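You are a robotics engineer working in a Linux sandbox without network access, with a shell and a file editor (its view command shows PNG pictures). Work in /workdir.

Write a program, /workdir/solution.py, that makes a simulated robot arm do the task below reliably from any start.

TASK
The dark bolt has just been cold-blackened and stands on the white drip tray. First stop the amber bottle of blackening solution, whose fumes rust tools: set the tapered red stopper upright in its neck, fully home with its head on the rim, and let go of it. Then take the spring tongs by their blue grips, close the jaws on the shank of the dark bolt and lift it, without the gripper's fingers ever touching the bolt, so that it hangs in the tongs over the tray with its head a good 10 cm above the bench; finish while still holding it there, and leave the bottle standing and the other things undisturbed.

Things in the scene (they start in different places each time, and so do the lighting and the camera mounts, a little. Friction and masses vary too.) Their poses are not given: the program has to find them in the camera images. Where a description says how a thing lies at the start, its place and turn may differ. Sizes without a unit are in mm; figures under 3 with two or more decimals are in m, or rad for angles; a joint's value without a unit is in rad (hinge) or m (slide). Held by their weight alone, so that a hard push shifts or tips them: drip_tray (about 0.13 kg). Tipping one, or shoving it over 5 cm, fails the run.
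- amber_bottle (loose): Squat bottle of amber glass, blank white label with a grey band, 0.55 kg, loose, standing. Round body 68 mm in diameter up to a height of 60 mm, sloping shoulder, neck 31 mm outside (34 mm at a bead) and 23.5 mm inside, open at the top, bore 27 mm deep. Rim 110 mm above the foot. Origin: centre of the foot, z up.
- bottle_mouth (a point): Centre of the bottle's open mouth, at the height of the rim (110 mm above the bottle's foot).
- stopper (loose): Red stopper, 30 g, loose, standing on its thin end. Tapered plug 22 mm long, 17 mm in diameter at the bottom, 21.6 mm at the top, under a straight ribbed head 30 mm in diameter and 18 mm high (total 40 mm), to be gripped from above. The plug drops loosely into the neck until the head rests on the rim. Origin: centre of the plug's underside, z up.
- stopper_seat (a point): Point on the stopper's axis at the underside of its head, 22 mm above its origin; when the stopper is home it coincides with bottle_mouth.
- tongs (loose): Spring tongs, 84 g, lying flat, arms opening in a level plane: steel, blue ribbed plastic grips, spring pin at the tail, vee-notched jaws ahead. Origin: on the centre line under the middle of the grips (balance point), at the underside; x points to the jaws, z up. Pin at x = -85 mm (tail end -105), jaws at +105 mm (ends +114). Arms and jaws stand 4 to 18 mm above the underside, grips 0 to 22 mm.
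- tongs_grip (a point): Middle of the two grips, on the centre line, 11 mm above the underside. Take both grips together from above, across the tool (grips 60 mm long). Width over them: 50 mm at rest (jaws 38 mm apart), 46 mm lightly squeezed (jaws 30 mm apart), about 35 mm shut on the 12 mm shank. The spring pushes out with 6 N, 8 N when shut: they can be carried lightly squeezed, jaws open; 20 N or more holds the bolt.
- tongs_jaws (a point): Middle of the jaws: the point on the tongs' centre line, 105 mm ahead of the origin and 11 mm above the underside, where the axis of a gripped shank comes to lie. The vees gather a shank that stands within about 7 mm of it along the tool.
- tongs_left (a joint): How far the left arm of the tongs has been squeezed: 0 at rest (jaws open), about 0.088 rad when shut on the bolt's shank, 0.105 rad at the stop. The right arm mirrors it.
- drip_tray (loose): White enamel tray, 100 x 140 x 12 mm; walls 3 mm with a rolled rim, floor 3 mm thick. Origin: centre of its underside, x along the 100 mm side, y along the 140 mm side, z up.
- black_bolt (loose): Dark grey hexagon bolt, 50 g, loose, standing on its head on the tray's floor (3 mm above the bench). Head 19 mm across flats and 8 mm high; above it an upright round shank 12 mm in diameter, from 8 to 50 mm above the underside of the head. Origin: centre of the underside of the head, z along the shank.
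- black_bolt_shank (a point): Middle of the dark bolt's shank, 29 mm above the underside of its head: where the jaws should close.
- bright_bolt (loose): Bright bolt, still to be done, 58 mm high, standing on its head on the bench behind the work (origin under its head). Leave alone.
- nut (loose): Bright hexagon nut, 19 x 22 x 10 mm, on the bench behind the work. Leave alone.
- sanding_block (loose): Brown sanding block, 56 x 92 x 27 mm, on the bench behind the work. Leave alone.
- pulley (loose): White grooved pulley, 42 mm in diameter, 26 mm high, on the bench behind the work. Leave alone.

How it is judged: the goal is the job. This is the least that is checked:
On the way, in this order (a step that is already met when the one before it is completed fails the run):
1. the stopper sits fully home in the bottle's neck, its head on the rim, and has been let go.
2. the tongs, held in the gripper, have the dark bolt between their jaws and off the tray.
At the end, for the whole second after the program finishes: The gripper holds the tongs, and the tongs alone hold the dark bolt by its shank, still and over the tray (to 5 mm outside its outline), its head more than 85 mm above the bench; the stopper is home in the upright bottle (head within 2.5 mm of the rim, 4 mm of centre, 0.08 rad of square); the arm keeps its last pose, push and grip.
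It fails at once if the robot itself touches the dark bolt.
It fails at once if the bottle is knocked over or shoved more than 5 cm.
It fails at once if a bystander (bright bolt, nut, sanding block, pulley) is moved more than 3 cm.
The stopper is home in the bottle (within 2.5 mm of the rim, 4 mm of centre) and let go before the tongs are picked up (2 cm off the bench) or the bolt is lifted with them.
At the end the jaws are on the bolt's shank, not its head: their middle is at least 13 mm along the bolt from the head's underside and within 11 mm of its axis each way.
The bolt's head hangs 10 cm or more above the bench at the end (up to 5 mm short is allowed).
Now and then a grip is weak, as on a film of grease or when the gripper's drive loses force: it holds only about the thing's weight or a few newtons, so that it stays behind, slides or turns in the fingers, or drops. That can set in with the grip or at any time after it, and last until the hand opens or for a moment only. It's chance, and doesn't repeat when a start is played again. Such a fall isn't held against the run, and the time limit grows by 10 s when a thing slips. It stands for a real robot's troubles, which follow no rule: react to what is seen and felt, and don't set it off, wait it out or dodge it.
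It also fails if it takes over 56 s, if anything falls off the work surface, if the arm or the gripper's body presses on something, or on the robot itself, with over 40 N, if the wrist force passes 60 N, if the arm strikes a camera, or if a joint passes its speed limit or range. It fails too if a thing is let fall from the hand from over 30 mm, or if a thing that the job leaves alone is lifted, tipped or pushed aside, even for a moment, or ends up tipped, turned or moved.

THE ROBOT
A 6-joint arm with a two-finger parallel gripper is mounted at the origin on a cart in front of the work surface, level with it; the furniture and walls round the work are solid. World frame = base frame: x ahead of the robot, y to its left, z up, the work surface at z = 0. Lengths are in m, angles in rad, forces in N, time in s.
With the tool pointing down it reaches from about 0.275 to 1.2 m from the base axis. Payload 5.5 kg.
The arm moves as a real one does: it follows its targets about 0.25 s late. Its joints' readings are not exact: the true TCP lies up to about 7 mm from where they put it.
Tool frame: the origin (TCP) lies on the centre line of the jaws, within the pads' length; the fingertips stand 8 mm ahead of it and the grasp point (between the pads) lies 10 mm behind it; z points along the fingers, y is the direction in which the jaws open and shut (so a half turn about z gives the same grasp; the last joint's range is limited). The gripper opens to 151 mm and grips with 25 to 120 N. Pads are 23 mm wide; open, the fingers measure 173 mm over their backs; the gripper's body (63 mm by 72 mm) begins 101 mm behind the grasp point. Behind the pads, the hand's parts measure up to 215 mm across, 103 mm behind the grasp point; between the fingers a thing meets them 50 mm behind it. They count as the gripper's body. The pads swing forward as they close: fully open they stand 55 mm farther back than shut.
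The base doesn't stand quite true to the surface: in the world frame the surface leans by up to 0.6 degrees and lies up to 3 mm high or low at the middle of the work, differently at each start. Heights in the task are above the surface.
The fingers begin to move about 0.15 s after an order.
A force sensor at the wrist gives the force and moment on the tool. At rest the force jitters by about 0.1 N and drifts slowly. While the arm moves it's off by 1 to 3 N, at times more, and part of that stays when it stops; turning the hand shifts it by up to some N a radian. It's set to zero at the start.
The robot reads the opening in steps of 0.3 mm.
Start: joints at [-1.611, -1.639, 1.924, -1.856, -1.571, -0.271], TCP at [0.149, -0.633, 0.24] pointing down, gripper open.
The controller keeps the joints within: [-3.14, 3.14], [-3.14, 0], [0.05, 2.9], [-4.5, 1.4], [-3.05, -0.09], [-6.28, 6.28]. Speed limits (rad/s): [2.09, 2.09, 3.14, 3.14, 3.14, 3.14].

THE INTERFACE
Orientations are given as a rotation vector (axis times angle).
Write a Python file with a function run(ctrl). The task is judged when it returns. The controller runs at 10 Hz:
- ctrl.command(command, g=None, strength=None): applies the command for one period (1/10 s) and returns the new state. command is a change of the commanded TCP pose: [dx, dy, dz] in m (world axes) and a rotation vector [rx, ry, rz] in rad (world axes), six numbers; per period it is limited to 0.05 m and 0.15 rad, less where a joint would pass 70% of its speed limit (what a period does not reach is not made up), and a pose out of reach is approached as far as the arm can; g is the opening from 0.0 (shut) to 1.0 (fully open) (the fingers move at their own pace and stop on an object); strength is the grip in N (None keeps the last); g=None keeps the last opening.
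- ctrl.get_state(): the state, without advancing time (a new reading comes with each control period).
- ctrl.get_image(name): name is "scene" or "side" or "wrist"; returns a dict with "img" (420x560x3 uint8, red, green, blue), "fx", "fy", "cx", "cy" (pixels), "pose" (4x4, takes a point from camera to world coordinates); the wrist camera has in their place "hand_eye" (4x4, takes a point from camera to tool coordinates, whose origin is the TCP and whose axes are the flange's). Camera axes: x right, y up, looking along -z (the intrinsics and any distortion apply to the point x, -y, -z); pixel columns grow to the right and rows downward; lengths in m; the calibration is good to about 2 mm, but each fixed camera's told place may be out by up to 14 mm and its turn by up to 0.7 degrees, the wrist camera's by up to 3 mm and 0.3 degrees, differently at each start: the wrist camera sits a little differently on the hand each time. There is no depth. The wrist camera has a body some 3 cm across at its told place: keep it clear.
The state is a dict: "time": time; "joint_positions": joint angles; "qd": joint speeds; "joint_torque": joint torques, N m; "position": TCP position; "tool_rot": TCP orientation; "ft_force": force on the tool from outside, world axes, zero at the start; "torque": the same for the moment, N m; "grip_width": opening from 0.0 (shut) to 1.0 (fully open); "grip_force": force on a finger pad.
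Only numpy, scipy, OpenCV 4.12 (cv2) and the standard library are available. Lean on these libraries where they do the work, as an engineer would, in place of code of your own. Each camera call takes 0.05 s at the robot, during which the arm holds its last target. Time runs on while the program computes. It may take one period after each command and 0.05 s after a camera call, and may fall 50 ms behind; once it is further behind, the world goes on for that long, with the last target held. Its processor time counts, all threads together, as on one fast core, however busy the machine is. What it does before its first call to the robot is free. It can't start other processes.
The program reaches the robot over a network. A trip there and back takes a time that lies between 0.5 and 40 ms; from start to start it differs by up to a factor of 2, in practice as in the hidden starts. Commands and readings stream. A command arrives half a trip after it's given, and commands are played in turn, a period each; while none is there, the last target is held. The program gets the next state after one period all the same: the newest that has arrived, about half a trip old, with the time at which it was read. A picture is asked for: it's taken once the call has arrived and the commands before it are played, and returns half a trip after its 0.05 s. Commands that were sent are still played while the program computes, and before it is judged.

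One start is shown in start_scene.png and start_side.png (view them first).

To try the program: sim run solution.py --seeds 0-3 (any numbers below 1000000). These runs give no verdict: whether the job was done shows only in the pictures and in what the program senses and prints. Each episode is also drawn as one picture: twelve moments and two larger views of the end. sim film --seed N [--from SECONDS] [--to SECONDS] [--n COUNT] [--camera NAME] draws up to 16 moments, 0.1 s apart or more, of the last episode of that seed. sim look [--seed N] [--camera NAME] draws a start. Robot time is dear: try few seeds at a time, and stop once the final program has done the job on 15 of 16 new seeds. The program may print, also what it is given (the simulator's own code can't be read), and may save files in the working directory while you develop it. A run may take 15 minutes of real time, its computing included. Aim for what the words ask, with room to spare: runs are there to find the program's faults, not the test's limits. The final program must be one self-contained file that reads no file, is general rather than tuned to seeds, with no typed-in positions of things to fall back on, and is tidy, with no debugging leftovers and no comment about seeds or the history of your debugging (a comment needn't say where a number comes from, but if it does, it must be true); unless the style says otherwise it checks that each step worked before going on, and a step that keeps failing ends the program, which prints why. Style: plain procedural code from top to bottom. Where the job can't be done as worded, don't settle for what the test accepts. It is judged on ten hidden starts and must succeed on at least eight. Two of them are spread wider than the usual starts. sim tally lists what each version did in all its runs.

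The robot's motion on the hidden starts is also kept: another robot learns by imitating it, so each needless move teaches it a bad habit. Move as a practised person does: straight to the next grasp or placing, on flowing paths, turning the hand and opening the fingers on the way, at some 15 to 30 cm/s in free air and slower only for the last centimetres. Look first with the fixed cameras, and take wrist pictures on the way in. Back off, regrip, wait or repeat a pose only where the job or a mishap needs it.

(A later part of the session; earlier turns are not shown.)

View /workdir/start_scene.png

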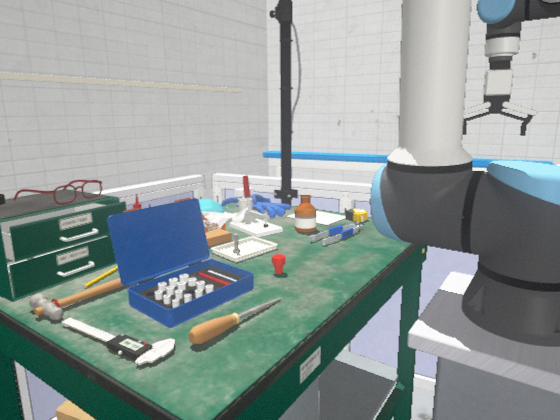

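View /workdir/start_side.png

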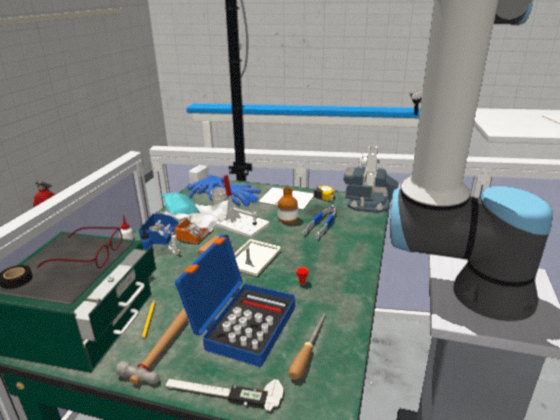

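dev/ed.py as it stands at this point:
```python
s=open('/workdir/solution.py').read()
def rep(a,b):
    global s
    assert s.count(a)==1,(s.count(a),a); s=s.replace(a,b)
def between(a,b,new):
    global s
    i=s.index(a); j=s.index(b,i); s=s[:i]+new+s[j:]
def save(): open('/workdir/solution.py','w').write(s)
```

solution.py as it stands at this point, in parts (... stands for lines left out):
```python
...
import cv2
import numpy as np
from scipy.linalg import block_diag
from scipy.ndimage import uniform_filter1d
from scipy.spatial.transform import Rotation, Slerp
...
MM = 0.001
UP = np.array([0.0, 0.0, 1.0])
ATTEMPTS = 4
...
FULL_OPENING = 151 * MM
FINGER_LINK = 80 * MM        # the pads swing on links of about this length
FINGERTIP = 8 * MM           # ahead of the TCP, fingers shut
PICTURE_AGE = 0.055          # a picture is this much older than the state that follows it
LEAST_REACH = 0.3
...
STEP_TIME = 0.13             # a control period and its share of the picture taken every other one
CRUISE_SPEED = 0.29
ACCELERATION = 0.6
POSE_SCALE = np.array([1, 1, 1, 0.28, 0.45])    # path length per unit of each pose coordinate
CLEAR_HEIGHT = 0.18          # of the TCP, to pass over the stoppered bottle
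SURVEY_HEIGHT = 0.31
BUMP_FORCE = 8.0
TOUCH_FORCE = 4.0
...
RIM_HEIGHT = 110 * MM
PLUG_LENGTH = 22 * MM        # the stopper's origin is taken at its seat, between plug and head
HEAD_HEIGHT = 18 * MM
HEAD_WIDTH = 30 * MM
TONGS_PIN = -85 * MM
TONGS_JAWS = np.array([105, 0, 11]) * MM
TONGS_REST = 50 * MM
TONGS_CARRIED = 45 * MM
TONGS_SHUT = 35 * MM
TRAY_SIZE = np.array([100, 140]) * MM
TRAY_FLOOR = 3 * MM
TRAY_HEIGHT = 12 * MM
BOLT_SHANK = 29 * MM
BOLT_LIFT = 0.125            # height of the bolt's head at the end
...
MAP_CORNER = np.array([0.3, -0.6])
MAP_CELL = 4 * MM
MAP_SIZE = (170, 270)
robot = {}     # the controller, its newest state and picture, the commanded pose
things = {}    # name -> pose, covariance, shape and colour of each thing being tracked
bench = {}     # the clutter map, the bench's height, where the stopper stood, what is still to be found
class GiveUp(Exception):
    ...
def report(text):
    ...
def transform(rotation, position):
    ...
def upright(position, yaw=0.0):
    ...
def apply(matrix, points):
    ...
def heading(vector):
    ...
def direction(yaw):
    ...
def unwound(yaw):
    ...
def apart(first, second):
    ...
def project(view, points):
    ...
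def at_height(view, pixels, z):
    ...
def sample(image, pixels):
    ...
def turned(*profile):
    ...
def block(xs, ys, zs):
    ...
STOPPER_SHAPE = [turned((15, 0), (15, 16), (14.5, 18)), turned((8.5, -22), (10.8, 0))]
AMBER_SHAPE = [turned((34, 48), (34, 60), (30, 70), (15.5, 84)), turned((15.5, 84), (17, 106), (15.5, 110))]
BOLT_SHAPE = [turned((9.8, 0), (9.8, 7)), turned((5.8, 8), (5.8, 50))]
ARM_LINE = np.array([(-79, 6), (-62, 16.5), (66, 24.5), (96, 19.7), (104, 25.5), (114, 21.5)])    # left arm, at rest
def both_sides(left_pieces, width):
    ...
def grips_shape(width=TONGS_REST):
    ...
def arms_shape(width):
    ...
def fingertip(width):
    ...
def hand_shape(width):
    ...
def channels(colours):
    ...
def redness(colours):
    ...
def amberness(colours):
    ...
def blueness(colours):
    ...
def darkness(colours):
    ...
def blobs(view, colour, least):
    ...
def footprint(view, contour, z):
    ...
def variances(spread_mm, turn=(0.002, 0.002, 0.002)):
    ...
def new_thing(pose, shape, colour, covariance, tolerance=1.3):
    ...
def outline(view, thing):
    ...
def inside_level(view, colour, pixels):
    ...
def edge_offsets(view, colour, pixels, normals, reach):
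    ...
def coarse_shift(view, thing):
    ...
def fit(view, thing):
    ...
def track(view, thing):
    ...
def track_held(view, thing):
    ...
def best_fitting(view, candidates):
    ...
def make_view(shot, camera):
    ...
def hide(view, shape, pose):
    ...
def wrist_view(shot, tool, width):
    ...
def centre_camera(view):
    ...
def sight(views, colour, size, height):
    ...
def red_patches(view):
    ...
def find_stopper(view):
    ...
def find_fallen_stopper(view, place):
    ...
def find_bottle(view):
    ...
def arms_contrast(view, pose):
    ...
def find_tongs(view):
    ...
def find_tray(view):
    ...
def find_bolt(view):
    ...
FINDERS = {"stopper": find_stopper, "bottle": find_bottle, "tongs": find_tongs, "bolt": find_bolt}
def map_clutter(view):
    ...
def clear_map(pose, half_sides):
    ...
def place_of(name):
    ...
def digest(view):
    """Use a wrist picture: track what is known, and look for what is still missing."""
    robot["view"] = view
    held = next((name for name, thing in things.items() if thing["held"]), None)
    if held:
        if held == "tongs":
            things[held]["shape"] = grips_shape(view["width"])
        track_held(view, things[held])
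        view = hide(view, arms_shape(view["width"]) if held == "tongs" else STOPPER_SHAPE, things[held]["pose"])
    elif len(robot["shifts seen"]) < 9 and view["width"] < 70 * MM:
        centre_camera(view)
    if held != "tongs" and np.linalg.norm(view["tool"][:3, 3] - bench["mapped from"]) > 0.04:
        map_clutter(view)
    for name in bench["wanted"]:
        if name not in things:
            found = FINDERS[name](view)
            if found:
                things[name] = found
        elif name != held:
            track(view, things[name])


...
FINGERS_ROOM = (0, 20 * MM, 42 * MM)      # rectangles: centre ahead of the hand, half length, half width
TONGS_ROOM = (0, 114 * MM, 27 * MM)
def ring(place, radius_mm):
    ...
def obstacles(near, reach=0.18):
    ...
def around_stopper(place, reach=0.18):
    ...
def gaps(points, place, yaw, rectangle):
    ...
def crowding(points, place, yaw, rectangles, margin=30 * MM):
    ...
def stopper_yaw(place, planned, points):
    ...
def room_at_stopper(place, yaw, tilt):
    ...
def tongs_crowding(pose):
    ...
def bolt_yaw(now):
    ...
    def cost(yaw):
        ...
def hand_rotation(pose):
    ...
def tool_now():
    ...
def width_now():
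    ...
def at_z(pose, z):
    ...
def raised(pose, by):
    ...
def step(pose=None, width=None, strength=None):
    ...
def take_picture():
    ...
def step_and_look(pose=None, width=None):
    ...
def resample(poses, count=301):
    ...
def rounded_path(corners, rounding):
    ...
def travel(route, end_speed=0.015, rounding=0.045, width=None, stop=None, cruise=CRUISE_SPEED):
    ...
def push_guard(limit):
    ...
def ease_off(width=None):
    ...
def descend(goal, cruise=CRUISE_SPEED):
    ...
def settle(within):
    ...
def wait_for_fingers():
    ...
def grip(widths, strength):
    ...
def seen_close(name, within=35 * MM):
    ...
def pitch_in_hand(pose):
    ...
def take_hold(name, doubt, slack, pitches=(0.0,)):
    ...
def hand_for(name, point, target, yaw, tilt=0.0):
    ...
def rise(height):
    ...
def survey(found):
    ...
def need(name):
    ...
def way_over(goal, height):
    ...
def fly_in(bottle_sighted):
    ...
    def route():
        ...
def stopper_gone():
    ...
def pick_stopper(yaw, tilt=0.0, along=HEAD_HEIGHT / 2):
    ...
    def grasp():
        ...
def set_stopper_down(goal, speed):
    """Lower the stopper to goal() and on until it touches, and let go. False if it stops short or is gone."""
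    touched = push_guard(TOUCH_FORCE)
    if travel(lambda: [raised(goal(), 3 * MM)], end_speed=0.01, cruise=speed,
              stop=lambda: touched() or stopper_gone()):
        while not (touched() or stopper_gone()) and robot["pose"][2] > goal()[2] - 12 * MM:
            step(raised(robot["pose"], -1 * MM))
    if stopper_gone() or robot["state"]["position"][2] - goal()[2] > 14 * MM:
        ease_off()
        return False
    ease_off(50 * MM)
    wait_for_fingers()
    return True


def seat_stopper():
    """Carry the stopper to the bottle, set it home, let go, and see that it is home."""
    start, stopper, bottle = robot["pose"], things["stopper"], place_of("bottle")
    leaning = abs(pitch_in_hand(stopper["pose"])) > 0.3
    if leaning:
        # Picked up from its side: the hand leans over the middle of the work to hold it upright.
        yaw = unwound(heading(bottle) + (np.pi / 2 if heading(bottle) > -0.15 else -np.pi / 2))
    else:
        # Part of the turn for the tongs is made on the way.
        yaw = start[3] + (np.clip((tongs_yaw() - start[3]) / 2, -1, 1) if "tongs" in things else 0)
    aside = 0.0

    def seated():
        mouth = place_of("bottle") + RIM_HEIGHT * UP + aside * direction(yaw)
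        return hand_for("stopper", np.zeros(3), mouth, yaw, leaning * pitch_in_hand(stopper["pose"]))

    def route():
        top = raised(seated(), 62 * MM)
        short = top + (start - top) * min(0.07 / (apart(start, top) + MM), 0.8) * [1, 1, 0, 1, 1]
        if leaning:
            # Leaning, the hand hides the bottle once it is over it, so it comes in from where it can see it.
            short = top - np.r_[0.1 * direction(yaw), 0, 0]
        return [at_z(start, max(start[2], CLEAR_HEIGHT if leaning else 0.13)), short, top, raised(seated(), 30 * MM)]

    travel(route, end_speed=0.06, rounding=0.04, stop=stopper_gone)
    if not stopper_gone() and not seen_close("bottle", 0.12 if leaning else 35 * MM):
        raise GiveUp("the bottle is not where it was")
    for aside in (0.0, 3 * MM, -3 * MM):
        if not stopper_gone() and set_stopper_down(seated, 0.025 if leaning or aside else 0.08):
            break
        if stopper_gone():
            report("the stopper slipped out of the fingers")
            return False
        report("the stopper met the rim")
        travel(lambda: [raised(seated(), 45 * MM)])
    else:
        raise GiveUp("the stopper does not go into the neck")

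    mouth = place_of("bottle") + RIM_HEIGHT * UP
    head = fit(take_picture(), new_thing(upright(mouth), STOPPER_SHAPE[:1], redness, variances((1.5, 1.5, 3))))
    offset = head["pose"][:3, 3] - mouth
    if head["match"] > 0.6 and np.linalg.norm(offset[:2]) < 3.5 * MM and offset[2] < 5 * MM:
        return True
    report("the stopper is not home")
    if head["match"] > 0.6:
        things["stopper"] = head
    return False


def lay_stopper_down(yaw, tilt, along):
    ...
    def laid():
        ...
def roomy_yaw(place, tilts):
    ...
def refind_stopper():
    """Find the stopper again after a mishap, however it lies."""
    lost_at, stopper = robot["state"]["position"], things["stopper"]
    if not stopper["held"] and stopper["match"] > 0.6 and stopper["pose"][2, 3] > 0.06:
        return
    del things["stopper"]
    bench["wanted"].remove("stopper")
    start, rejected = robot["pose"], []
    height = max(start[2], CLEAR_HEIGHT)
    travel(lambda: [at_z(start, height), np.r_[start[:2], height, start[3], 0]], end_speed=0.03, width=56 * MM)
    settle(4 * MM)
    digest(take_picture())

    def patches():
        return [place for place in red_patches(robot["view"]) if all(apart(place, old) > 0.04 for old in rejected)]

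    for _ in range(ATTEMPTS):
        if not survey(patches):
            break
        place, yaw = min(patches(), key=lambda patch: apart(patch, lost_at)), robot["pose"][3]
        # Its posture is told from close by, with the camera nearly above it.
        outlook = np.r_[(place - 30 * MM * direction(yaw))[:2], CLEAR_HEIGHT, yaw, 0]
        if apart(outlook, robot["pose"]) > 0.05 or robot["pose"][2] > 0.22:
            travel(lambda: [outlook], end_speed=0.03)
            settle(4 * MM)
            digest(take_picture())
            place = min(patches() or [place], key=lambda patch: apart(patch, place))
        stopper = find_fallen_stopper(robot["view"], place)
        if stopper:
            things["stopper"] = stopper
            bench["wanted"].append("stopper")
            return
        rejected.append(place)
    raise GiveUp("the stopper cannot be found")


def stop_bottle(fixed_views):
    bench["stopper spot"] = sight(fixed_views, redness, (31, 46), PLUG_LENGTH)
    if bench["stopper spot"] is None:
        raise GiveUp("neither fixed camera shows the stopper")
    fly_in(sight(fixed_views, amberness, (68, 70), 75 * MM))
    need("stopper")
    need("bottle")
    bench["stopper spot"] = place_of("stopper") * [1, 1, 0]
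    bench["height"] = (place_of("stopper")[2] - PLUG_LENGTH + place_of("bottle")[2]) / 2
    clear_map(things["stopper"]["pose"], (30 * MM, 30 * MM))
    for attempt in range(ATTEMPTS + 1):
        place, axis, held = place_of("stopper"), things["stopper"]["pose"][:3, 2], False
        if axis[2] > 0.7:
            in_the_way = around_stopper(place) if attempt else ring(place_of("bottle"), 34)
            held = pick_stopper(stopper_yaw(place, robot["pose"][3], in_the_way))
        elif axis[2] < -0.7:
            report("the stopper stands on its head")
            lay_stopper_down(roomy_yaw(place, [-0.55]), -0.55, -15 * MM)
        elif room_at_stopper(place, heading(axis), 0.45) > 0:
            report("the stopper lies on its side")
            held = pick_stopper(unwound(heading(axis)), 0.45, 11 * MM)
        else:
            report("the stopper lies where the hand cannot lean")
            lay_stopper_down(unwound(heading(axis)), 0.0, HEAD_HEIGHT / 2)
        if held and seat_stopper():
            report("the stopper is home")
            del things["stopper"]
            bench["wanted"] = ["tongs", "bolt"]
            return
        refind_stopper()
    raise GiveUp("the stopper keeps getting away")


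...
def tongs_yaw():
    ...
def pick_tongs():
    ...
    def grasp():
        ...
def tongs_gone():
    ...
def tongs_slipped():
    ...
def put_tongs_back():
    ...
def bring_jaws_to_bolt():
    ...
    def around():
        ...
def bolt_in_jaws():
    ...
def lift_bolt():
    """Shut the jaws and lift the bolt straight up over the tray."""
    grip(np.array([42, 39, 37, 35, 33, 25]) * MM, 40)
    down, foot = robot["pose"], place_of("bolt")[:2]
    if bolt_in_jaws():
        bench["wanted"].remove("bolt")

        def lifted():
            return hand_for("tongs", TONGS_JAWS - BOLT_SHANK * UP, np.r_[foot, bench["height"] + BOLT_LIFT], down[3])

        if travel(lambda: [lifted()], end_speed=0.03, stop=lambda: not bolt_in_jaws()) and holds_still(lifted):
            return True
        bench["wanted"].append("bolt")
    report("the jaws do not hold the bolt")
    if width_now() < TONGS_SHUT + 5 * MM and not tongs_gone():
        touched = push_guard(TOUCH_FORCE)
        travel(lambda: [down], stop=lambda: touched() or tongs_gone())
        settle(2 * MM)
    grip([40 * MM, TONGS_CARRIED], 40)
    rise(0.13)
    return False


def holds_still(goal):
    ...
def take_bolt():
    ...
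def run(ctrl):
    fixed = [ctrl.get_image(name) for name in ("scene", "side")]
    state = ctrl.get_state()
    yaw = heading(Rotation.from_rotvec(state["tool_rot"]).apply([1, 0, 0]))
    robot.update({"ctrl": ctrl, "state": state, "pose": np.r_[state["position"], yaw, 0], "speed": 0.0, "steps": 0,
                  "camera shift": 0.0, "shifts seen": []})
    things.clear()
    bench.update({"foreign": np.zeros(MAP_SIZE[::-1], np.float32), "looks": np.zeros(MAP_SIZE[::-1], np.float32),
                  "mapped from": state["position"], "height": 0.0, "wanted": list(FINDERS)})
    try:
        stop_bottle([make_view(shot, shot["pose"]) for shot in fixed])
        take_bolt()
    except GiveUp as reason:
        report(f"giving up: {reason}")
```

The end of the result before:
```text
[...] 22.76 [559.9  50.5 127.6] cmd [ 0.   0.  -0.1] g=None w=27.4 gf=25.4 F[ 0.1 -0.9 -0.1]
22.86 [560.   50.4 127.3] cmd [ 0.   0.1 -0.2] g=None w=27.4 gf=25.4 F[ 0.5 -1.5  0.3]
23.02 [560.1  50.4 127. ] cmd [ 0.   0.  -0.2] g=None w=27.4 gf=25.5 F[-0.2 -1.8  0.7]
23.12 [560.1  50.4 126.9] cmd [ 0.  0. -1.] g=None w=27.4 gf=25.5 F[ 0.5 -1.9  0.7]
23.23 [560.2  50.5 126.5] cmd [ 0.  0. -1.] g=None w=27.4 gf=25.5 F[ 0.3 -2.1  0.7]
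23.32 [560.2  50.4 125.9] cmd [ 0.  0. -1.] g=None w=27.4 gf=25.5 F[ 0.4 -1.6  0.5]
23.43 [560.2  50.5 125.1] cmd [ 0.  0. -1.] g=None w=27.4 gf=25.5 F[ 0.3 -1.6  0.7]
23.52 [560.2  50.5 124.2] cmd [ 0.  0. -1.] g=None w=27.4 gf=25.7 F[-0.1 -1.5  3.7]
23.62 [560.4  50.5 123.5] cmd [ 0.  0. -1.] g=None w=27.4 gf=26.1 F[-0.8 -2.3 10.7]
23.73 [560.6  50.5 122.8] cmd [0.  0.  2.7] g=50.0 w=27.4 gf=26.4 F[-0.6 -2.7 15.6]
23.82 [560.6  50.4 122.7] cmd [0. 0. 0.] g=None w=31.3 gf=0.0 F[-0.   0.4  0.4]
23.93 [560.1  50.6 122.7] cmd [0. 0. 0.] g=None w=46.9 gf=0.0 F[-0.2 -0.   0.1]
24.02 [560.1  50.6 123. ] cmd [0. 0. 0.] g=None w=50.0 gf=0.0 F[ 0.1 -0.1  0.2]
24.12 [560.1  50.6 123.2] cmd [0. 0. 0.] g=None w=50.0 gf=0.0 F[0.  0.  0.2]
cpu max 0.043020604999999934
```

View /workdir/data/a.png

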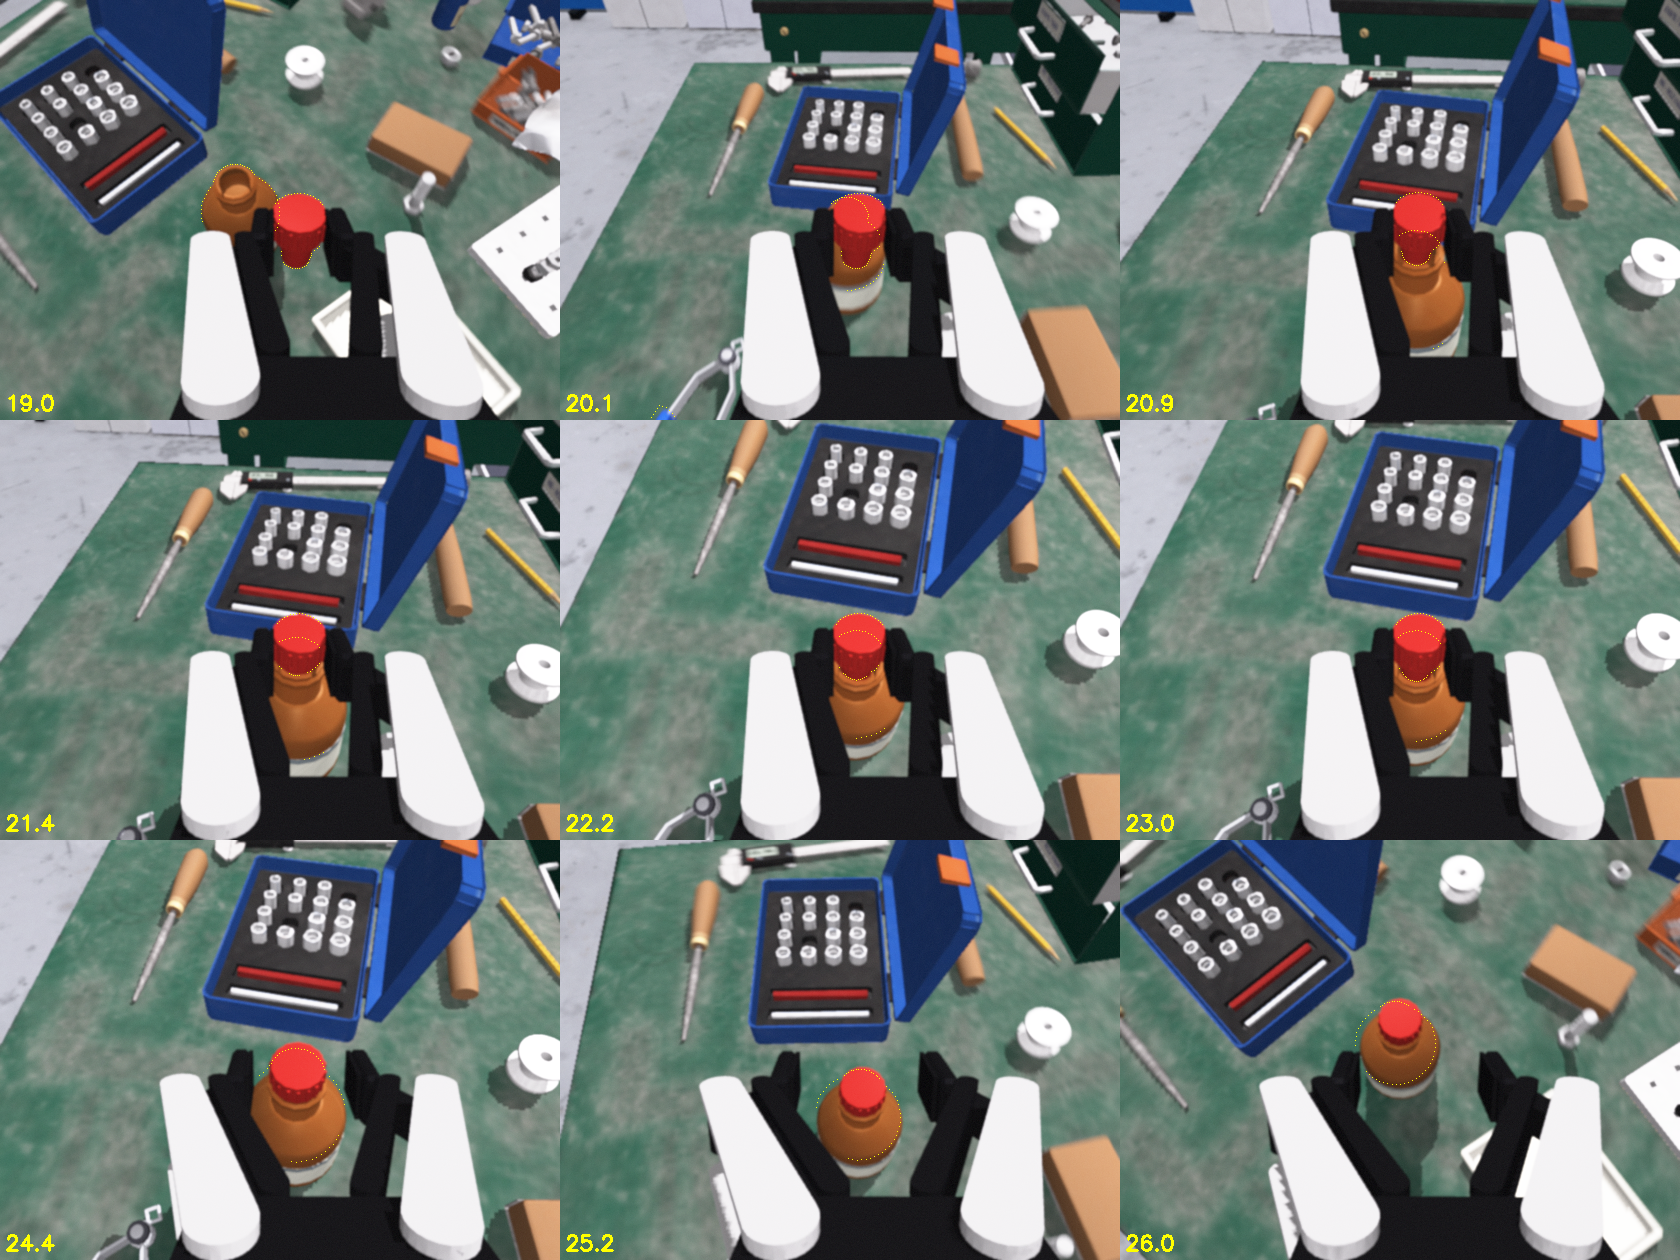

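```bash
cd /workdir/dev;  python3 - <<'E'
from ed import *
import ed
ed.s=ed.s.replace('bench["wanted"].remove(','bench["wanted"].discard(').replace('bench["wanted"].append(','bench["wanted"].add(')
rep('bench["wanted"] = ["tongs", "bolt"]','bench["wanted"] = {"tongs", "bolt"}')
rep('"wanted": list(FINDERS)','"wanted": set(FINDERS)')
rep('''        track_held(view, things[held])
''','''        if held in bench["wanted"]:
            track_held(view, things[held])
''')
rep('''    for name in bench["wanted"]:
        if name not in things:''','''    for name in sorted(bench["wanted"]):
        if name not in things:''')
rep('''    touched = push_guard(TOUCH_FORCE)
    if travel(lambda: [raised(goal(), 3''','''    touched = push_guard(TOUCH_FORCE)
    bench["wanted"].discard("stopper")    # its outline misleads once the plug is hidden in the neck
    if travel(lambda: [raised(goal(), 3''')
rep('''        travel(lambda: [raised(seated(), 45 * MM)])
''','''        travel(lambda: [raised(seated(), 45 * MM)])
        bench["wanted"].add("stopper")
        digest(take_picture())
''')
rep('''        things["stopper"] = head
''','''        things["stopper"] = head
        bench["wanted"].add("stopper")
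''')
save()
E
cd ..; sed -n '/^def place_of/,$p' solution.py; awk 'length>120{print FILENAME": "FNR}' solution.py; wc solution.py
```

```text
def place_of(name):
    return things[name]["pose"][:3, 3]


def digest(view):
    """Use a wrist picture: track what is known, and look for what is still missing."""
    robot["view"] = view
    held = next((name for name, thing in things.items() if thing["held"]), None)
    if held:
        if held == "tongs":
            things[held]["shape"] = grips_shape(view["width"])
        if held in bench["wanted"]:
            track_held(view, things[held])
        view = hide(view, arms_shape(view["width"]) if held == "tongs" else STOPPER_SHAPE, things[held]["pose"])
    elif len(robot["shifts seen"]) < 9 and view["width"] < 70 * MM:
        centre_camera(view)
    if held != "tongs" and np.linalg.norm(view["tool"][:3, 3] - bench["mapped from"]) > 0.04:
        map_clutter(view)
    for name in sorted(bench["wanted"]):
        if name not in things:
            found = FINDERS[name](view)
            if found:
                things[name] = found
        elif name != held:
            track(view, things[name])


# ---------------------------------------------------------------- choosing how to turn the hand

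FINGERS_ROOM = (0, 20 * MM, 42 * MM)      # rectangles: centre ahead of the hand, half length, half width
TONGS_ROOM = (0, 114 * MM, 27 * MM)


def ring(place, radius_mm):
    return (place + turned((radius_mm, 0)))[:, :2]


def obstacles(near, reach=0.18):
    """Points on the bench, around a place, that are cluttered, unseen or taken by the bottle."""
    rows, columns = np.nonzero(bench["foreign"] + 0.1 > 0.4 * bench["looks"])
    points = MAP_CORNER + np.c_[columns, rows] * MAP_CELL
    if "bottle" in things:
        points = np.vstack([points, ring(place_of("bottle"), 38)])
    return points[apart(points, near) < reach]


def around_stopper(place, reach=0.18):
    """Obstacles to handling the stopper at this place, the dark bolt among them."""
    points = obstacles(place, reach)
    points = points[apart(points, place) > 35 * MM]
    return np.vstack([points, ring(place_of("bolt"), 20)]) if "bolt" in things else points


def gaps(points, place, yaw, rectangle):
    """How far each point is from a rectangle that turns with the hand."""
    local = (points - place[:2]) @ upright(np.zeros(3), yaw)[:2, :2] - [rectangle[0], 0]
    return np.linalg.norm(np.maximum(np.abs(local) - rectangle[1:], 0), axis=1)


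def crowding(points, place, yaw, rectangles, margin=30 * MM):
    """The cost of the narrowest gap to the points, on the scale of radians of turning."""
    gap = min(gaps(points, place, yaw, rectangle).min(initial=margin) for rectangle in rectangles)
    return 10 * (1 - gap / margin) ** 2


def stopper_yaw(place, planned, points):
    """The yaw nearest the planned one that leaves the fingers room between the stopper and these points."""
    return min(planned + np.radians(np.arange(-90, 91, 10)),
               key=lambda yaw: abs(yaw - planned) + crowding(points, place, yaw, [FINGERS_ROOM], 25 * MM))


def room_at_stopper(place, yaw, tilt):
    """The gap that a leaning hand at this place leaves to the bottle and the dark bolt."""
    fingers, knuckles = (0, 14 * MM, 40 * MM), (0.07 * tilt, 22 * MM + 0.07 * abs(tilt), 60 * MM)
    tests = [(ring(place_of("bottle"), 34), fingers), (ring(place_of("bottle"), 28), knuckles)]
    if "bolt" in things:
        tests.append((ring(place_of("bolt"), 16), (0.02 * tilt, 24 * MM, 45 * MM)))
    return min(gaps(points, place, yaw, rectangle).min() for points, rectangle in tests)


def tongs_crowding(pose):
    """The cost of the surroundings of the held tongs at this hand pose; off the map is unknown."""
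    overhang = max(0.0, MAP_CORNER[0] - (pose[0] - TONGS_JAWS[0] * np.cos(pose[3])))
    return crowding(obstacles(pose), pose, pose[3], [TONGS_ROOM, FINGERS_ROOM], 40 * MM) + 12 * overhang


def bolt_yaw(now):
    """The heading for the tongs at the bolt: clear of everything, within reach, and little to turn."""
    bolt = place_of("bolt")

    def cost(yaw):
        hand = bolt - TONGS_JAWS[0] * direction(yaw)
        return abs(yaw - now) + tongs_crowding(np.r_[hand, yaw]) + 100 * (np.linalg.norm(hand) < LEAST_REACH)

    return min(heading(bolt) + np.radians(np.arange(-110, 111, 10)), key=cost)


# ---------------------------------------------------------------- moving

def hand_rotation(pose):
    return Rotation.from_euler("xyz", [np.pi, pose[4], pose[3]])


def tool_now():
    return transform(Rotation.from_rotvec(robot["state"]["tool_rot"]), robot["state"]["position"])


def width_now():
    return robot["state"]["grip_width"] * FULL_OPENING


def at_z(pose, z):
    return np.r_[pose[:2], z, pose[3:]]


def raised(pose, by):
    return at_z(pose, pose[2] + by)


def step(pose=None, width=None, strength=None):
    """One control period: command a pose (default: stay) and, if given, an opening."""
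    pose = robot["pose"] if pose is None else pose
    turn = hand_rotation(pose) * hand_rotation(robot["pose"]).inv()
    change = np.r_[pose[:3] - robot["pose"][:3], turn.as_rotvec()]
    opening = None if width is None else width / FULL_OPENING
    robot["speed"] = np.linalg.norm((pose - robot["pose"]) * POSE_SCALE) / STEP_TIME
    robot["state"] = robot["ctrl"].command(change, g=opening, strength=strength)
    robot["pose"] = pose
    robot["steps"] += 1


def take_picture():
    """A wrist picture, with the pose that the hand had when it was taken."""
    before = robot["state"]
    shot = robot["ctrl"].get_image("wrist")
    after = robot["state"] = robot["ctrl"].get_state()
    share = 1 - PICTURE_AGE / max(after["time"] - before["time"], PICTURE_AGE)
    rotation = Slerp([0, 1], Rotation.from_rotvec([before["tool_rot"], after["tool_rot"]]))(share)
    position = before["position"] + share * (after["position"] - before["position"])
    return wrist_view(shot, transform(rotation, position), before["grip_width"] * FULL_OPENING)


def step_and_look(pose=None, width=None):
    """A step with a picture before every other one, which is worked on while the step is played."""
    view = take_picture() if robot["steps"] % 2 else None
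    step(pose, width)
    if view:
        digest(view)


def resample(poses, count=301):
    """Evenly spaced poses along a polyline, and its length. The hand turns and moves at the same time."""
    moves = np.diff(poses, axis=0) * POSE_SCALE
    lengths = np.maximum(np.linalg.norm(moves[:, :3], axis=1), np.linalg.norm(moves[:, 3:], axis=1))
    arc = np.r_[0, np.cumsum(lengths + 1e-9)]
    return np.stack([np.interp(np.linspace(0, arc[-1], count), arc, column) for column in poses.T], 1), arc[-1]


def rounded_path(corners, rounding):
    """Like resample, but with the corners rounded off over this distance either side."""
    path, length = resample(corners)
    half = int(min(rounding / length, 0.5) * len(path)) + 1
    padded = np.pad(path, ((half, half), (0, 0)), "reflect", reflect_type="odd")
    return resample(uniform_filter1d(padded, 2 * half + 1, axis=0)[half:-half])


def travel(route, end_speed=0.015, rounding=0.045, width=None, stop=None, cruise=CRUISE_SPEED):
    """Move through the corners that route() gives, asking anew as the pictures come in.

    With an end speed above 3 cm/s the last part of a step is left to the move that follows.
    Returns False, at once, when stop() says so.
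    """
    corners = np.vstack([robot["pose"], route()])
    done, speed = 0.0, robot["speed"]
    while True:
        update = np.array(route()) - corners[1:]
        size = np.linalg.norm(update * POSE_SCALE, axis=1).max()
        corners[1:] += update * min(0.7, 0.02 / (size + 1e-9))
        path, length = rounded_path(corners, rounding)
        left = length * (1 - done)
        speed = min(cruise, speed + ACCELERATION * STEP_TIME, end_speed + 2.5 * left)
        # A large correction is worked off before the last stretch is begun.
        done += np.clip(left - 2 * max(size - 3 * MM, 0), 0, speed * STEP_TIME) / length
        change = np.array([np.interp(done, np.linspace(0, 1, len(path)), column) for column in path.T]) - robot["pose"]
        # The controller drops what exceeds its limits, so no step may.
        swing = abs(heading(robot["pose"] + change) - heading(robot["pose"]))
        excess = max(1.0, np.linalg.norm(change[:3]) / 0.045, np.linalg.norm(change[3:]) / 0.145,
                     swing / 0.13, (swing + abs(change[3])) / 0.2)
        step_and_look(robot["pose"] + change / excess, width)
        if stop and stop():
            robot["speed"] = 0.0
            return False
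        handover = end_speed * STEP_TIME if end_speed > 0.03 and size < 5 * MM else 1e-6
        if length * (1 - done) < handover and excess == 1:
            return True


def push_guard(limit):
    """A test: has the upward push on the hand grown by more than the limit since this call?"""
    before = robot["state"]["ft_force"][2]
    return lambda: robot["state"]["ft_force"][2] - before > limit


def ease_off(width=None):
    """Take back as much as one period may of the climb or descent that the arm has not yet followed."""
    step(raised(robot["pose"], np.clip(robot["state"]["position"][2] - robot["pose"][2], -0.04, 0.04)), width)
    robot["speed"] = 0.0


def descend(goal, cruise=CRUISE_SPEED):
    """Go the last stretch to goal(). Returns False if the hand runs into something well short of it."""
    if travel(lambda: [goal()], stop=push_guard(BUMP_FORCE), cruise=cruise):
        return True
    ease_off()
    report("the hand ran into something")
    return robot["pose"][2] - goal()[2] < 5 * MM


def settle(within):
    """Let the arm catch up with its commands."""
    for _ in range(8):
        if np.linalg.norm(robot["state"]["position"] - robot["pose"][:3]) < within:
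            return
        step()


def wait_for_fingers():
    step()
    for _ in range(10):
        before = width_now()
        step()
        if abs(width_now() - before) < 2.5 * MM:
            return


def grip(widths, strength):
    """Close through these openings, one per period, and wait until the fingers have stopped."""
    for width in widths:
        step(width=width, strength=strength)
    wait_for_fingers()


def seen_close(name, within=35 * MM):
    """Make sure, waiting a moment if need be, that the thing has just been seen from about here."""
    for _ in range(8):
        seen_from = things[name]["seen from"][:3, 3]
        if apart(seen_from, robot["pose"]) < within and robot["state"]["time"] - things[name]["seen at"] < 1.5:
            return True
        step_and_look()
    report(f"the {name} cannot be seen where expected")
    return False


def pitch_in_hand(pose):
    """The tilt of the hand at which a thing with this pose in it is upright."""
    return np.arctan2(-pose[0, 2], -pose[2, 2])


def take_hold(name, doubt, slack, pitches=(0.0,)):
    """Note a thing as held; the fingers have centred it and squared it to the pads.

    The doubt is the covariance of its pose. Should it slip, it is looked for within the slack,
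    another covariance, around each of these changes of pitch.
    """
    pose = np.linalg.inv(tool_now()) @ things[name]["pose"]
    pose = transform(Rotation.from_euler("xy", [np.pi, pitch_in_hand(pose)]), pose[:3, 3] * [1, 0, 1])
    things[name].update(held=True, pose=pose, covariance=doubt, slack=slack, pitches=pitches, misses=0)


def hand_for(name, point, target, yaw, tilt=0.0):
    """The hand pose that brings a point of the held thing to the target."""
    pose = np.r_[0, 0, 0, yaw, tilt]
    pose[:3] = target - hand_rotation(pose).apply(apply(things[name]["pose"], point))
    return pose


def rise(height):
    goal = at_z(robot["pose"], height)
    if height > robot["pose"][2] + 5 * MM:
        travel(lambda: [goal], end_speed=0.1)


def survey(found):
    """Pass over the work, from where the hand is, until found() says that the search is over."""
    if found():
        return True
    start = robot["pose"]
    passes = [(0.6, 0.25), (0.62, -0.45), (0.42, -0.45), (0.42, 0.4)]
    if heading(start) < 0:
        passes = [passes[i] for i in (1, 0, 3, 2)]
    corners = [np.r_[radius * direction(angle)[:2], SURVEY_HEIGHT + 0.04, start[3], 0] for radius, angle in passes]
    return not travel(lambda: [at_z(start, SURVEY_HEIGHT)] + corners, rounding=0.08, stop=found)


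def need(name):
    """Search for a thing that the pictures so far have not shown."""
    if name not in things:
        report(f"looking for the {name}")
        if not survey(lambda: name in things):
            raise GiveUp(f"the {name} cannot be found")


def way_over(goal, height):
    """Corners of a way from the hand's pose to above goal(), no lower than this, for travel."""
    start = robot["pose"]
    if apart(start, goal()) < 10 * MM and np.abs(start - goal())[3:].max() < 0.1:
        return lambda: []
    return lambda: [at_z(start, max(start[2], height)), at_z(goal(), height)]


# ---------------------------------------------------------------- the stopper

def fly_in(bottle_sighted):
    """Swing over the work, so that the wrist camera sees all of it, and come down over the stopper."""
    start = robot["pose"]
    plan = np.r_[bench["stopper spot"], start[3:]]

    def route():
        if "stopper" in things:
            plan[:2] = place_of("stopper")[:2]
        if "bottle" in things and "stopper" in things:
            plan[3] = stopper_yaw(place_of("stopper"), plan[3], ring(place_of("bottle"), 36))
        elif bottle_sighted is not None:
            plan[3] = stopper_yaw(bench["stopper spot"], plan[3], ring(bottle_sighted, 36))
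        arc = [np.r_[0.57 * direction(angle)[:2], SURVEY_HEIGHT, yaw, 0]
               for angle, yaw in ((-0.9, start[3]), (-0.4, (start[3] + plan[3]) / 2))]
        return arc + [at_z(plan, 0.27), at_z(plan, 0.14)]

    travel(route, end_speed=0.24, rounding=0.11, width=52 * MM)


def stopper_gone():
    return width_now() < 12 * MM or things["stopper"].get("misses", 0) >= 3


def pick_stopper(yaw, tilt=0.0, along=HEAD_HEIGHT / 2):
    """Grip the stopper this far along its axis from its seat, the fingertips a little beyond that point."""
    fallen = things["stopper"]["pose"][2, 2] < 0.7
    if room_at_stopper(place_of("stopper"), yaw, tilt) <= 0 and place_of("stopper")[2] < 0.06:
        raise GiveUp("the hand has no room at the stopper")

    def grasp():
        pose = np.r_[apply(things["stopper"]["pose"], along * UP), yaw, tilt]
        pose[:3] += hand_rotation(pose).apply((6 * MM - fingertip(HEAD_WIDTH)) * UP)
        return pose

    # A fallen stopper may lie among other things, so the hand feels its way down to it.
    above, speed = (85 * MM, 0.08) if fallen else (45 * MM, 0.13)
    over = way_over(grasp, CLEAR_HEIGHT)
    travel(lambda: over() + [raised(grasp(), above)], end_speed=speed, width=52 * MM)
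    if not seen_close("stopper") or not descend(grasp, speed):
        return False
    settle(6 * MM)
    grip([40 * MM, HEAD_WIDTH, 0], 25)
    if stopper_gone():
        report("the fingers missed the stopper")
        return False
    doubt = variances((2, 1, 1), (0.01, 0.15, 0.01)) if fallen else variances((2, 1, 0.3))
    take_hold("stopper", doubt, variances((0.3, 0.3, 5), (0.002, 0.1 if fallen else 0.002, 0.002)))
    return True


def set_stopper_down(goal, speed):
    """Lower the stopper to goal() and on until it touches, and let go. False if it stops short or is gone."""
    touched = push_guard(TOUCH_FORCE)
    bench["wanted"].discard("stopper")    # its outline misleads once the plug is hidden in the neck
    if travel(lambda: [raised(goal(), 3 * MM)], end_speed=0.01, cruise=speed,
              stop=lambda: touched() or stopper_gone()):
        while not (touched() or stopper_gone()) and robot["pose"][2] > goal()[2] - 12 * MM:
            step(raised(robot["pose"], -1 * MM))
    if stopper_gone() or robot["state"]["position"][2] - goal()[2] > 14 * MM:
        ease_off()
        return False
    ease_off(50 * MM)
    wait_for_fingers()
    return True


def seat_stopper():
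    """Carry the stopper to the bottle, set it home, let go, and see that it is home."""
    start, stopper, bottle = robot["pose"], things["stopper"], place_of("bottle")
    leaning = abs(pitch_in_hand(stopper["pose"])) > 0.3
    if leaning:
        # Picked up from its side: the hand leans over the middle of the work to hold it upright.
        yaw = unwound(heading(bottle) + (np.pi / 2 if heading(bottle) > -0.15 else -np.pi / 2))
    else:
        # Part of the turn for the tongs is made on the way.
        yaw = start[3] + (np.clip((tongs_yaw() - start[3]) / 2, -1, 1) if "tongs" in things else 0)
    aside = 0.0

    def seated():
        mouth = place_of("bottle") + RIM_HEIGHT * UP + aside * direction(yaw)
        return hand_for("stopper", np.zeros(3), mouth, yaw, leaning * pitch_in_hand(stopper["pose"]))

    def route():
        top = raised(seated(), 62 * MM)
        short = top + (start - top) * min(0.07 / (apart(start, top) + MM), 0.8) * [1, 1, 0, 1, 1]
        if leaning:
            # Leaning, the hand hides the bottle once it is over it, so it comes in from where it can see it.
            short = top - np.r_[0.1 * direction(yaw), 0, 0]
        return [at_z(start, max(start[2], CLEAR_HEIGHT if leaning else 0.13)), short, top, raised(seated(), 30 * MM)]

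    travel(route, end_speed=0.06, rounding=0.04, stop=stopper_gone)
    if not stopper_gone() and not seen_close("bottle", 0.12 if leaning else 35 * MM):
        raise GiveUp("the bottle is not where it was")
    for aside in (0.0, 3 * MM, -3 * MM):
        if not stopper_gone() and set_stopper_down(seated, 0.025 if leaning or aside else 0.08):
            break
        if stopper_gone():
            report("the stopper slipped out of the fingers")
            return False
        report("the stopper met the rim")
        travel(lambda: [raised(seated(), 45 * MM)])
        bench["wanted"].add("stopper")
        digest(take_picture())
    else:
        raise GiveUp("the stopper does not go into the neck")

    mouth = place_of("bottle") + RIM_HEIGHT * UP
    head = fit(take_picture(), new_thing(upright(mouth), STOPPER_SHAPE[:1], redness, variances((1.5, 1.5, 3))))
    offset = head["pose"][:3, 3] - mouth
    if head["match"] > 0.6 and np.linalg.norm(offset[:2]) < 3.5 * MM and offset[2] < 5 * MM:
        return True
    report("the stopper is not home")
    if head["match"] > 0.6:
        things["stopper"] = head
        bench["wanted"].add("stopper")
    return False


def lay_stopper_down(yaw, tilt, along):
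    """Pick up a stopper that cannot be seated as it lies, and lay it on its side where it first stood."""
    if not pick_stopper(yaw, tilt, along):
        return
    start, spot = robot["pose"], bench["stopper spot"]
    end_yaw = roomy_yaw(spot, (-0.5, 0.5))

    def laid():
        pose = hand_for("stopper", np.zeros(3), spot, end_yaw, -tilt)
        points = hand_rotation(pose).apply(apply(things["stopper"]["pose"], np.vstack(STOPPER_SHAPE)))
        return at_z(pose, bench["height"] - points[:, 2].min())

    if travel(lambda: [at_z(start, CLEAR_HEIGHT), at_z(laid(), CLEAR_HEIGHT), raised(laid(), 40 * MM)],
              end_speed=0.08, stop=stopper_gone):
        if not set_stopper_down(laid, 0.06) and not stopper_gone():
            raise GiveUp("the stopper cannot be laid down")


def roomy_yaw(place, tilts):
    """A yaw, near the present one, that leaves room at this place for the hand at these tilts."""
    return min(unwound(np.radians(np.arange(0, 360, 15))), key=lambda yaw: abs(yaw - robot["pose"][3])
               - 300 * min(20 * MM, *(room_at_stopper(place, yaw, tilt) for tilt in tilts)))


def refind_stopper():
    """Find the stopper again after a mishap, however it lies."""
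    lost_at, stopper = robot["state"]["position"], things["stopper"]
    if not stopper["held"] and stopper["match"] > 0.6 and stopper["pose"][2, 3] > 0.06:
        return
    del things["stopper"]
    bench["wanted"].discard("stopper")
    start, rejected = robot["pose"], []
    height = max(start[2], CLEAR_HEIGHT)
    travel(lambda: [at_z(start, height), np.r_[start[:2], height, start[3], 0]], end_speed=0.03, width=56 * MM)
    settle(4 * MM)
    digest(take_picture())

    def patches():
        return [place for place in red_patches(robot["view"]) if all(apart(place, old) > 0.04 for old in rejected)]

    for _ in range(ATTEMPTS):
        if not survey(patches):
            break
        place, yaw = min(patches(), key=lambda patch: apart(patch, lost_at)), robot["pose"][3]
        # Its posture is told from close by, with the camera nearly above it.
        outlook = np.r_[(place - 30 * MM * direction(yaw))[:2], CLEAR_HEIGHT, yaw, 0]
        if apart(outlook, robot["pose"]) > 0.05 or robot["pose"][2] > 0.22:
            travel(lambda: [outlook], end_speed=0.03)
            settle(4 * MM)
            digest(take_picture())
            place = min(patches() or [place], key=lambda patch: apart(patch, place))
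        stopper = find_fallen_stopper(robot["view"], place)
        if stopper:
            things["stopper"] = stopper
            bench["wanted"].add("stopper")
            return
        rejected.append(place)
    raise GiveUp("the stopper cannot be found")


def stop_bottle(fixed_views):
    bench["stopper spot"] = sight(fixed_views, redness, (31, 46), PLUG_LENGTH)
    if bench["stopper spot"] is None:
        raise GiveUp("neither fixed camera shows the stopper")
    fly_in(sight(fixed_views, amberness, (68, 70), 75 * MM))
    need("stopper")
    need("bottle")
    bench["stopper spot"] = place_of("stopper") * [1, 1, 0]
    bench["height"] = (place_of("stopper")[2] - PLUG_LENGTH + place_of("bottle")[2]) / 2
    clear_map(things["stopper"]["pose"], (30 * MM, 30 * MM))
    for attempt in range(ATTEMPTS + 1):
        place, axis, held = place_of("stopper"), things["stopper"]["pose"][:3, 2], False
        if axis[2] > 0.7:
            in_the_way = around_stopper(place) if attempt else ring(place_of("bottle"), 34)
            held = pick_stopper(stopper_yaw(place, robot["pose"][3], in_the_way))
        elif axis[2] < -0.7:
            report("the stopper stands on its head")
            lay_stopper_down(roomy_yaw(place, [-0.55]), -0.55, -15 * MM)
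        elif room_at_stopper(place, heading(axis), 0.45) > 0:
            report("the stopper lies on its side")
            held = pick_stopper(unwound(heading(axis)), 0.45, 11 * MM)
        else:
            report("the stopper lies where the hand cannot lean")
            lay_stopper_down(unwound(heading(axis)), 0.0, HEAD_HEIGHT / 2)
        if held and seat_stopper():
            report("the stopper is home")
            del things["stopper"]
            bench["wanted"] = {"tongs", "bolt"}
            return
        refind_stopper()
    raise GiveUp("the stopper keeps getting away")


# ---------------------------------------------------------------- the tongs and the bolt

def tongs_yaw():
    return unwound(heading(things["tongs"]["pose"][:3, 0]))


def pick_tongs():
    """Take both grips from above, camera towards the jaws, and squeeze them lightly."""
    # Beside the bottle the hand stays narrower and higher, for its knuckles to clear the bottle's shoulder.
    tight = apart(place_of("tongs"), place_of("bottle")) < 0.105
    opening, tips = (56 * MM, 8.5 * MM) if tight else (64 * MM, 5.5 * MM)

    def grasp():
        return np.r_[place_of("tongs") + (tips + fingertip(TONGS_CARRIED)) * UP, tongs_yaw(), 0]

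    over = way_over(grasp, CLEAR_HEIGHT)
    travel(lambda: over() + [raised(grasp(), 55 * MM)], end_speed=0.14, width=opening)
    if not seen_close("tongs") or not descend(grasp):
        return False
    grip([55 * MM, 52 * MM, 49 * MM, TONGS_CARRIED], 40)
    bench["height"] = (bench["height"] + place_of("tongs")[2]) / 2
    clear_map(things["tongs"]["pose"], (122 * MM, 38 * MM))
    take_hold("tongs", variances((2, 1, 0.3), (0.003, 0.003, 0.02)), variances((1, 0.5, 5), (0.005, 0.08, 0.005)),
              (0.0, 0.25, -0.25, 0.5, -0.5))
    things["tongs"].update({"as taken": things["tongs"]["pose"], "taken at": robot["pose"]})
    return True


def tongs_gone():
    return things["tongs"]["misses"] >= 2 or robot["state"]["grip_force"] < 0.3


def tongs_slipped():
    """Have the tongs left the hand, or moved in it so far that grips or jaws are out of place?"""
    tongs, points = things["tongs"], np.array([np.zeros(3), TONGS_JAWS])
    moved = np.linalg.norm(apply(tongs["pose"], points) - apply(tongs["as taken"], points), axis=1)
    return tongs_gone() or moved[0] > 7 * MM or moved[1] > 15 * MM or width_now() > TONGS_CARRIED + 2.5 * MM


def put_tongs_back():
    """Lay the tongs down where they were taken, if they are up and still in the hand, and open it."""
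    release = raised(things["tongs"]["taken at"], 3 * MM)
    if not tongs_gone() and robot["state"]["position"][2] > release[2] + 8 * MM:
        over, touched = way_over(lambda: release, CLEAR_HEIGHT), push_guard(BUMP_FORCE)
        if travel(lambda: over() + [raised(release, 30 * MM)], end_speed=0.05, stop=tongs_gone):
            travel(lambda: [release], cruise=0.05, stop=lambda: touched() or tongs_gone())
    ease_off(58 * MM)
    wait_for_fingers()


def bring_jaws_to_bolt():
    """Carry the tongs over the bolt and lower the open jaws round its shank."""
    start, yaw = robot["pose"], bolt_yaw(robot["pose"][3])

    def around():
        shank = np.r_[place_of("bolt")[:2], bench["height"] + TRAY_FLOOR + BOLT_SHANK]
        return hand_for("tongs", TONGS_JAWS, shank, yaw)

    sweep = np.linspace(start, around(), 7)[1:-1]
    crowded = any(crowding(obstacles(pose), pose, pose[3], [TONGS_ROOM, FINGERS_ROOM]) > 2 for pose in sweep)
    height = CLEAR_HEIGHT if crowded else 0.125
    if not travel(lambda: [at_z(start, max(start[2], height)), at_z(around(), height), raised(around(), 45 * MM)],
                  end_speed=0.05, rounding=0.06, stop=tongs_slipped):
        report("the tongs slipped")
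        return False
    if not seen_close("bolt"):
        del things["bolt"]
        return False
    if not descend(around) or tongs_slipped():
        rise(0.1)
        return False
    settle(5 * MM)
    return True


def bolt_in_jaws():
    """A hard squeeze that leaves the grips wider than the tongs' own stop means the shank is between the jaws."""
    return 31.5 * MM < width_now() < TONGS_SHUT + 2.5 * MM and robot["state"]["grip_force"] > 20


def lift_bolt():
    """Shut the jaws and lift the bolt straight up over the tray."""
    grip(np.array([42, 39, 37, 35, 33, 25]) * MM, 40)
    down, foot = robot["pose"], place_of("bolt")[:2]
    if bolt_in_jaws():
        bench["wanted"].discard("bolt")

        def lifted():
            return hand_for("tongs", TONGS_JAWS - BOLT_SHANK * UP, np.r_[foot, bench["height"] + BOLT_LIFT], down[3])

        if travel(lambda: [lifted()], end_speed=0.03, stop=lambda: not bolt_in_jaws()) and holds_still(lifted):
            return True
        bench["wanted"].add("bolt")
    report("the jaws do not hold the bolt")
    if width_now() < TONGS_SHUT + 5 * MM and not tongs_gone():
        touched = push_guard(TOUCH_FORCE)
        travel(lambda: [down], stop=lambda: touched() or tongs_gone())
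        settle(2 * MM)
    grip([40 * MM, TONGS_CARRIED], 40)
    rise(0.13)
    return False


def holds_still(goal):
    """Come to rest at goal(), making up for any turn of the tongs, and check that the bolt is still held."""
    for _ in range(ATTEMPTS):
        settle(2 * MM)
        digest(take_picture())
        if not bolt_in_jaws() or tongs_gone():
            return False
        if np.linalg.norm(goal() - robot["pose"]) < 8 * MM:
            return True
        travel(lambda: [goal()], end_speed=0.03)
    return False


def take_bolt():
    for _ in range(ATTEMPTS):
        need("bolt")
        need("tongs")
        if things["tongs"]["held"] or pick_tongs():
            if bring_jaws_to_bolt() and lift_bolt():
                report("the bolt hangs in the tongs over the tray")
                return
            if "bolt" not in things and not tongs_slipped():
                continue
            put_tongs_back()
        del things["tongs"]
        rise(0.07)
    raise GiveUp("the tongs keep failing to take the bolt")


def run(ctrl):
    fixed = [ctrl.get_image(name) for name in ("scene", "side")]
    state = ctrl.get_state()
    yaw = heading(Rotation.from_rotvec(state["tool_rot"]).apply([1, 0, 0]))
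    robot.update({"ctrl": ctrl, "state": state, "pose": np.r_[state["position"], yaw, 0], "speed": 0.0, "steps": 0,
                  "camera shift": 0.0, "shifts seen": []})
    things.clear()
    bench.update({"foreign": np.zeros(MAP_SIZE[::-1], np.float32), "looks": np.zeros(MAP_SIZE[::-1], np.float32),
                  "mapped from": state["position"], "height": 0.0, "wanted": set(FINDERS)})
    try:
        stop_bottle([make_view(shot, shot["pose"]) for shot in fixed])
        take_bolt()
    except GiveUp as reason:
        report(f"giving up: {reason}")
solution.py: 441
 1222  6859 54757 solution.py
```

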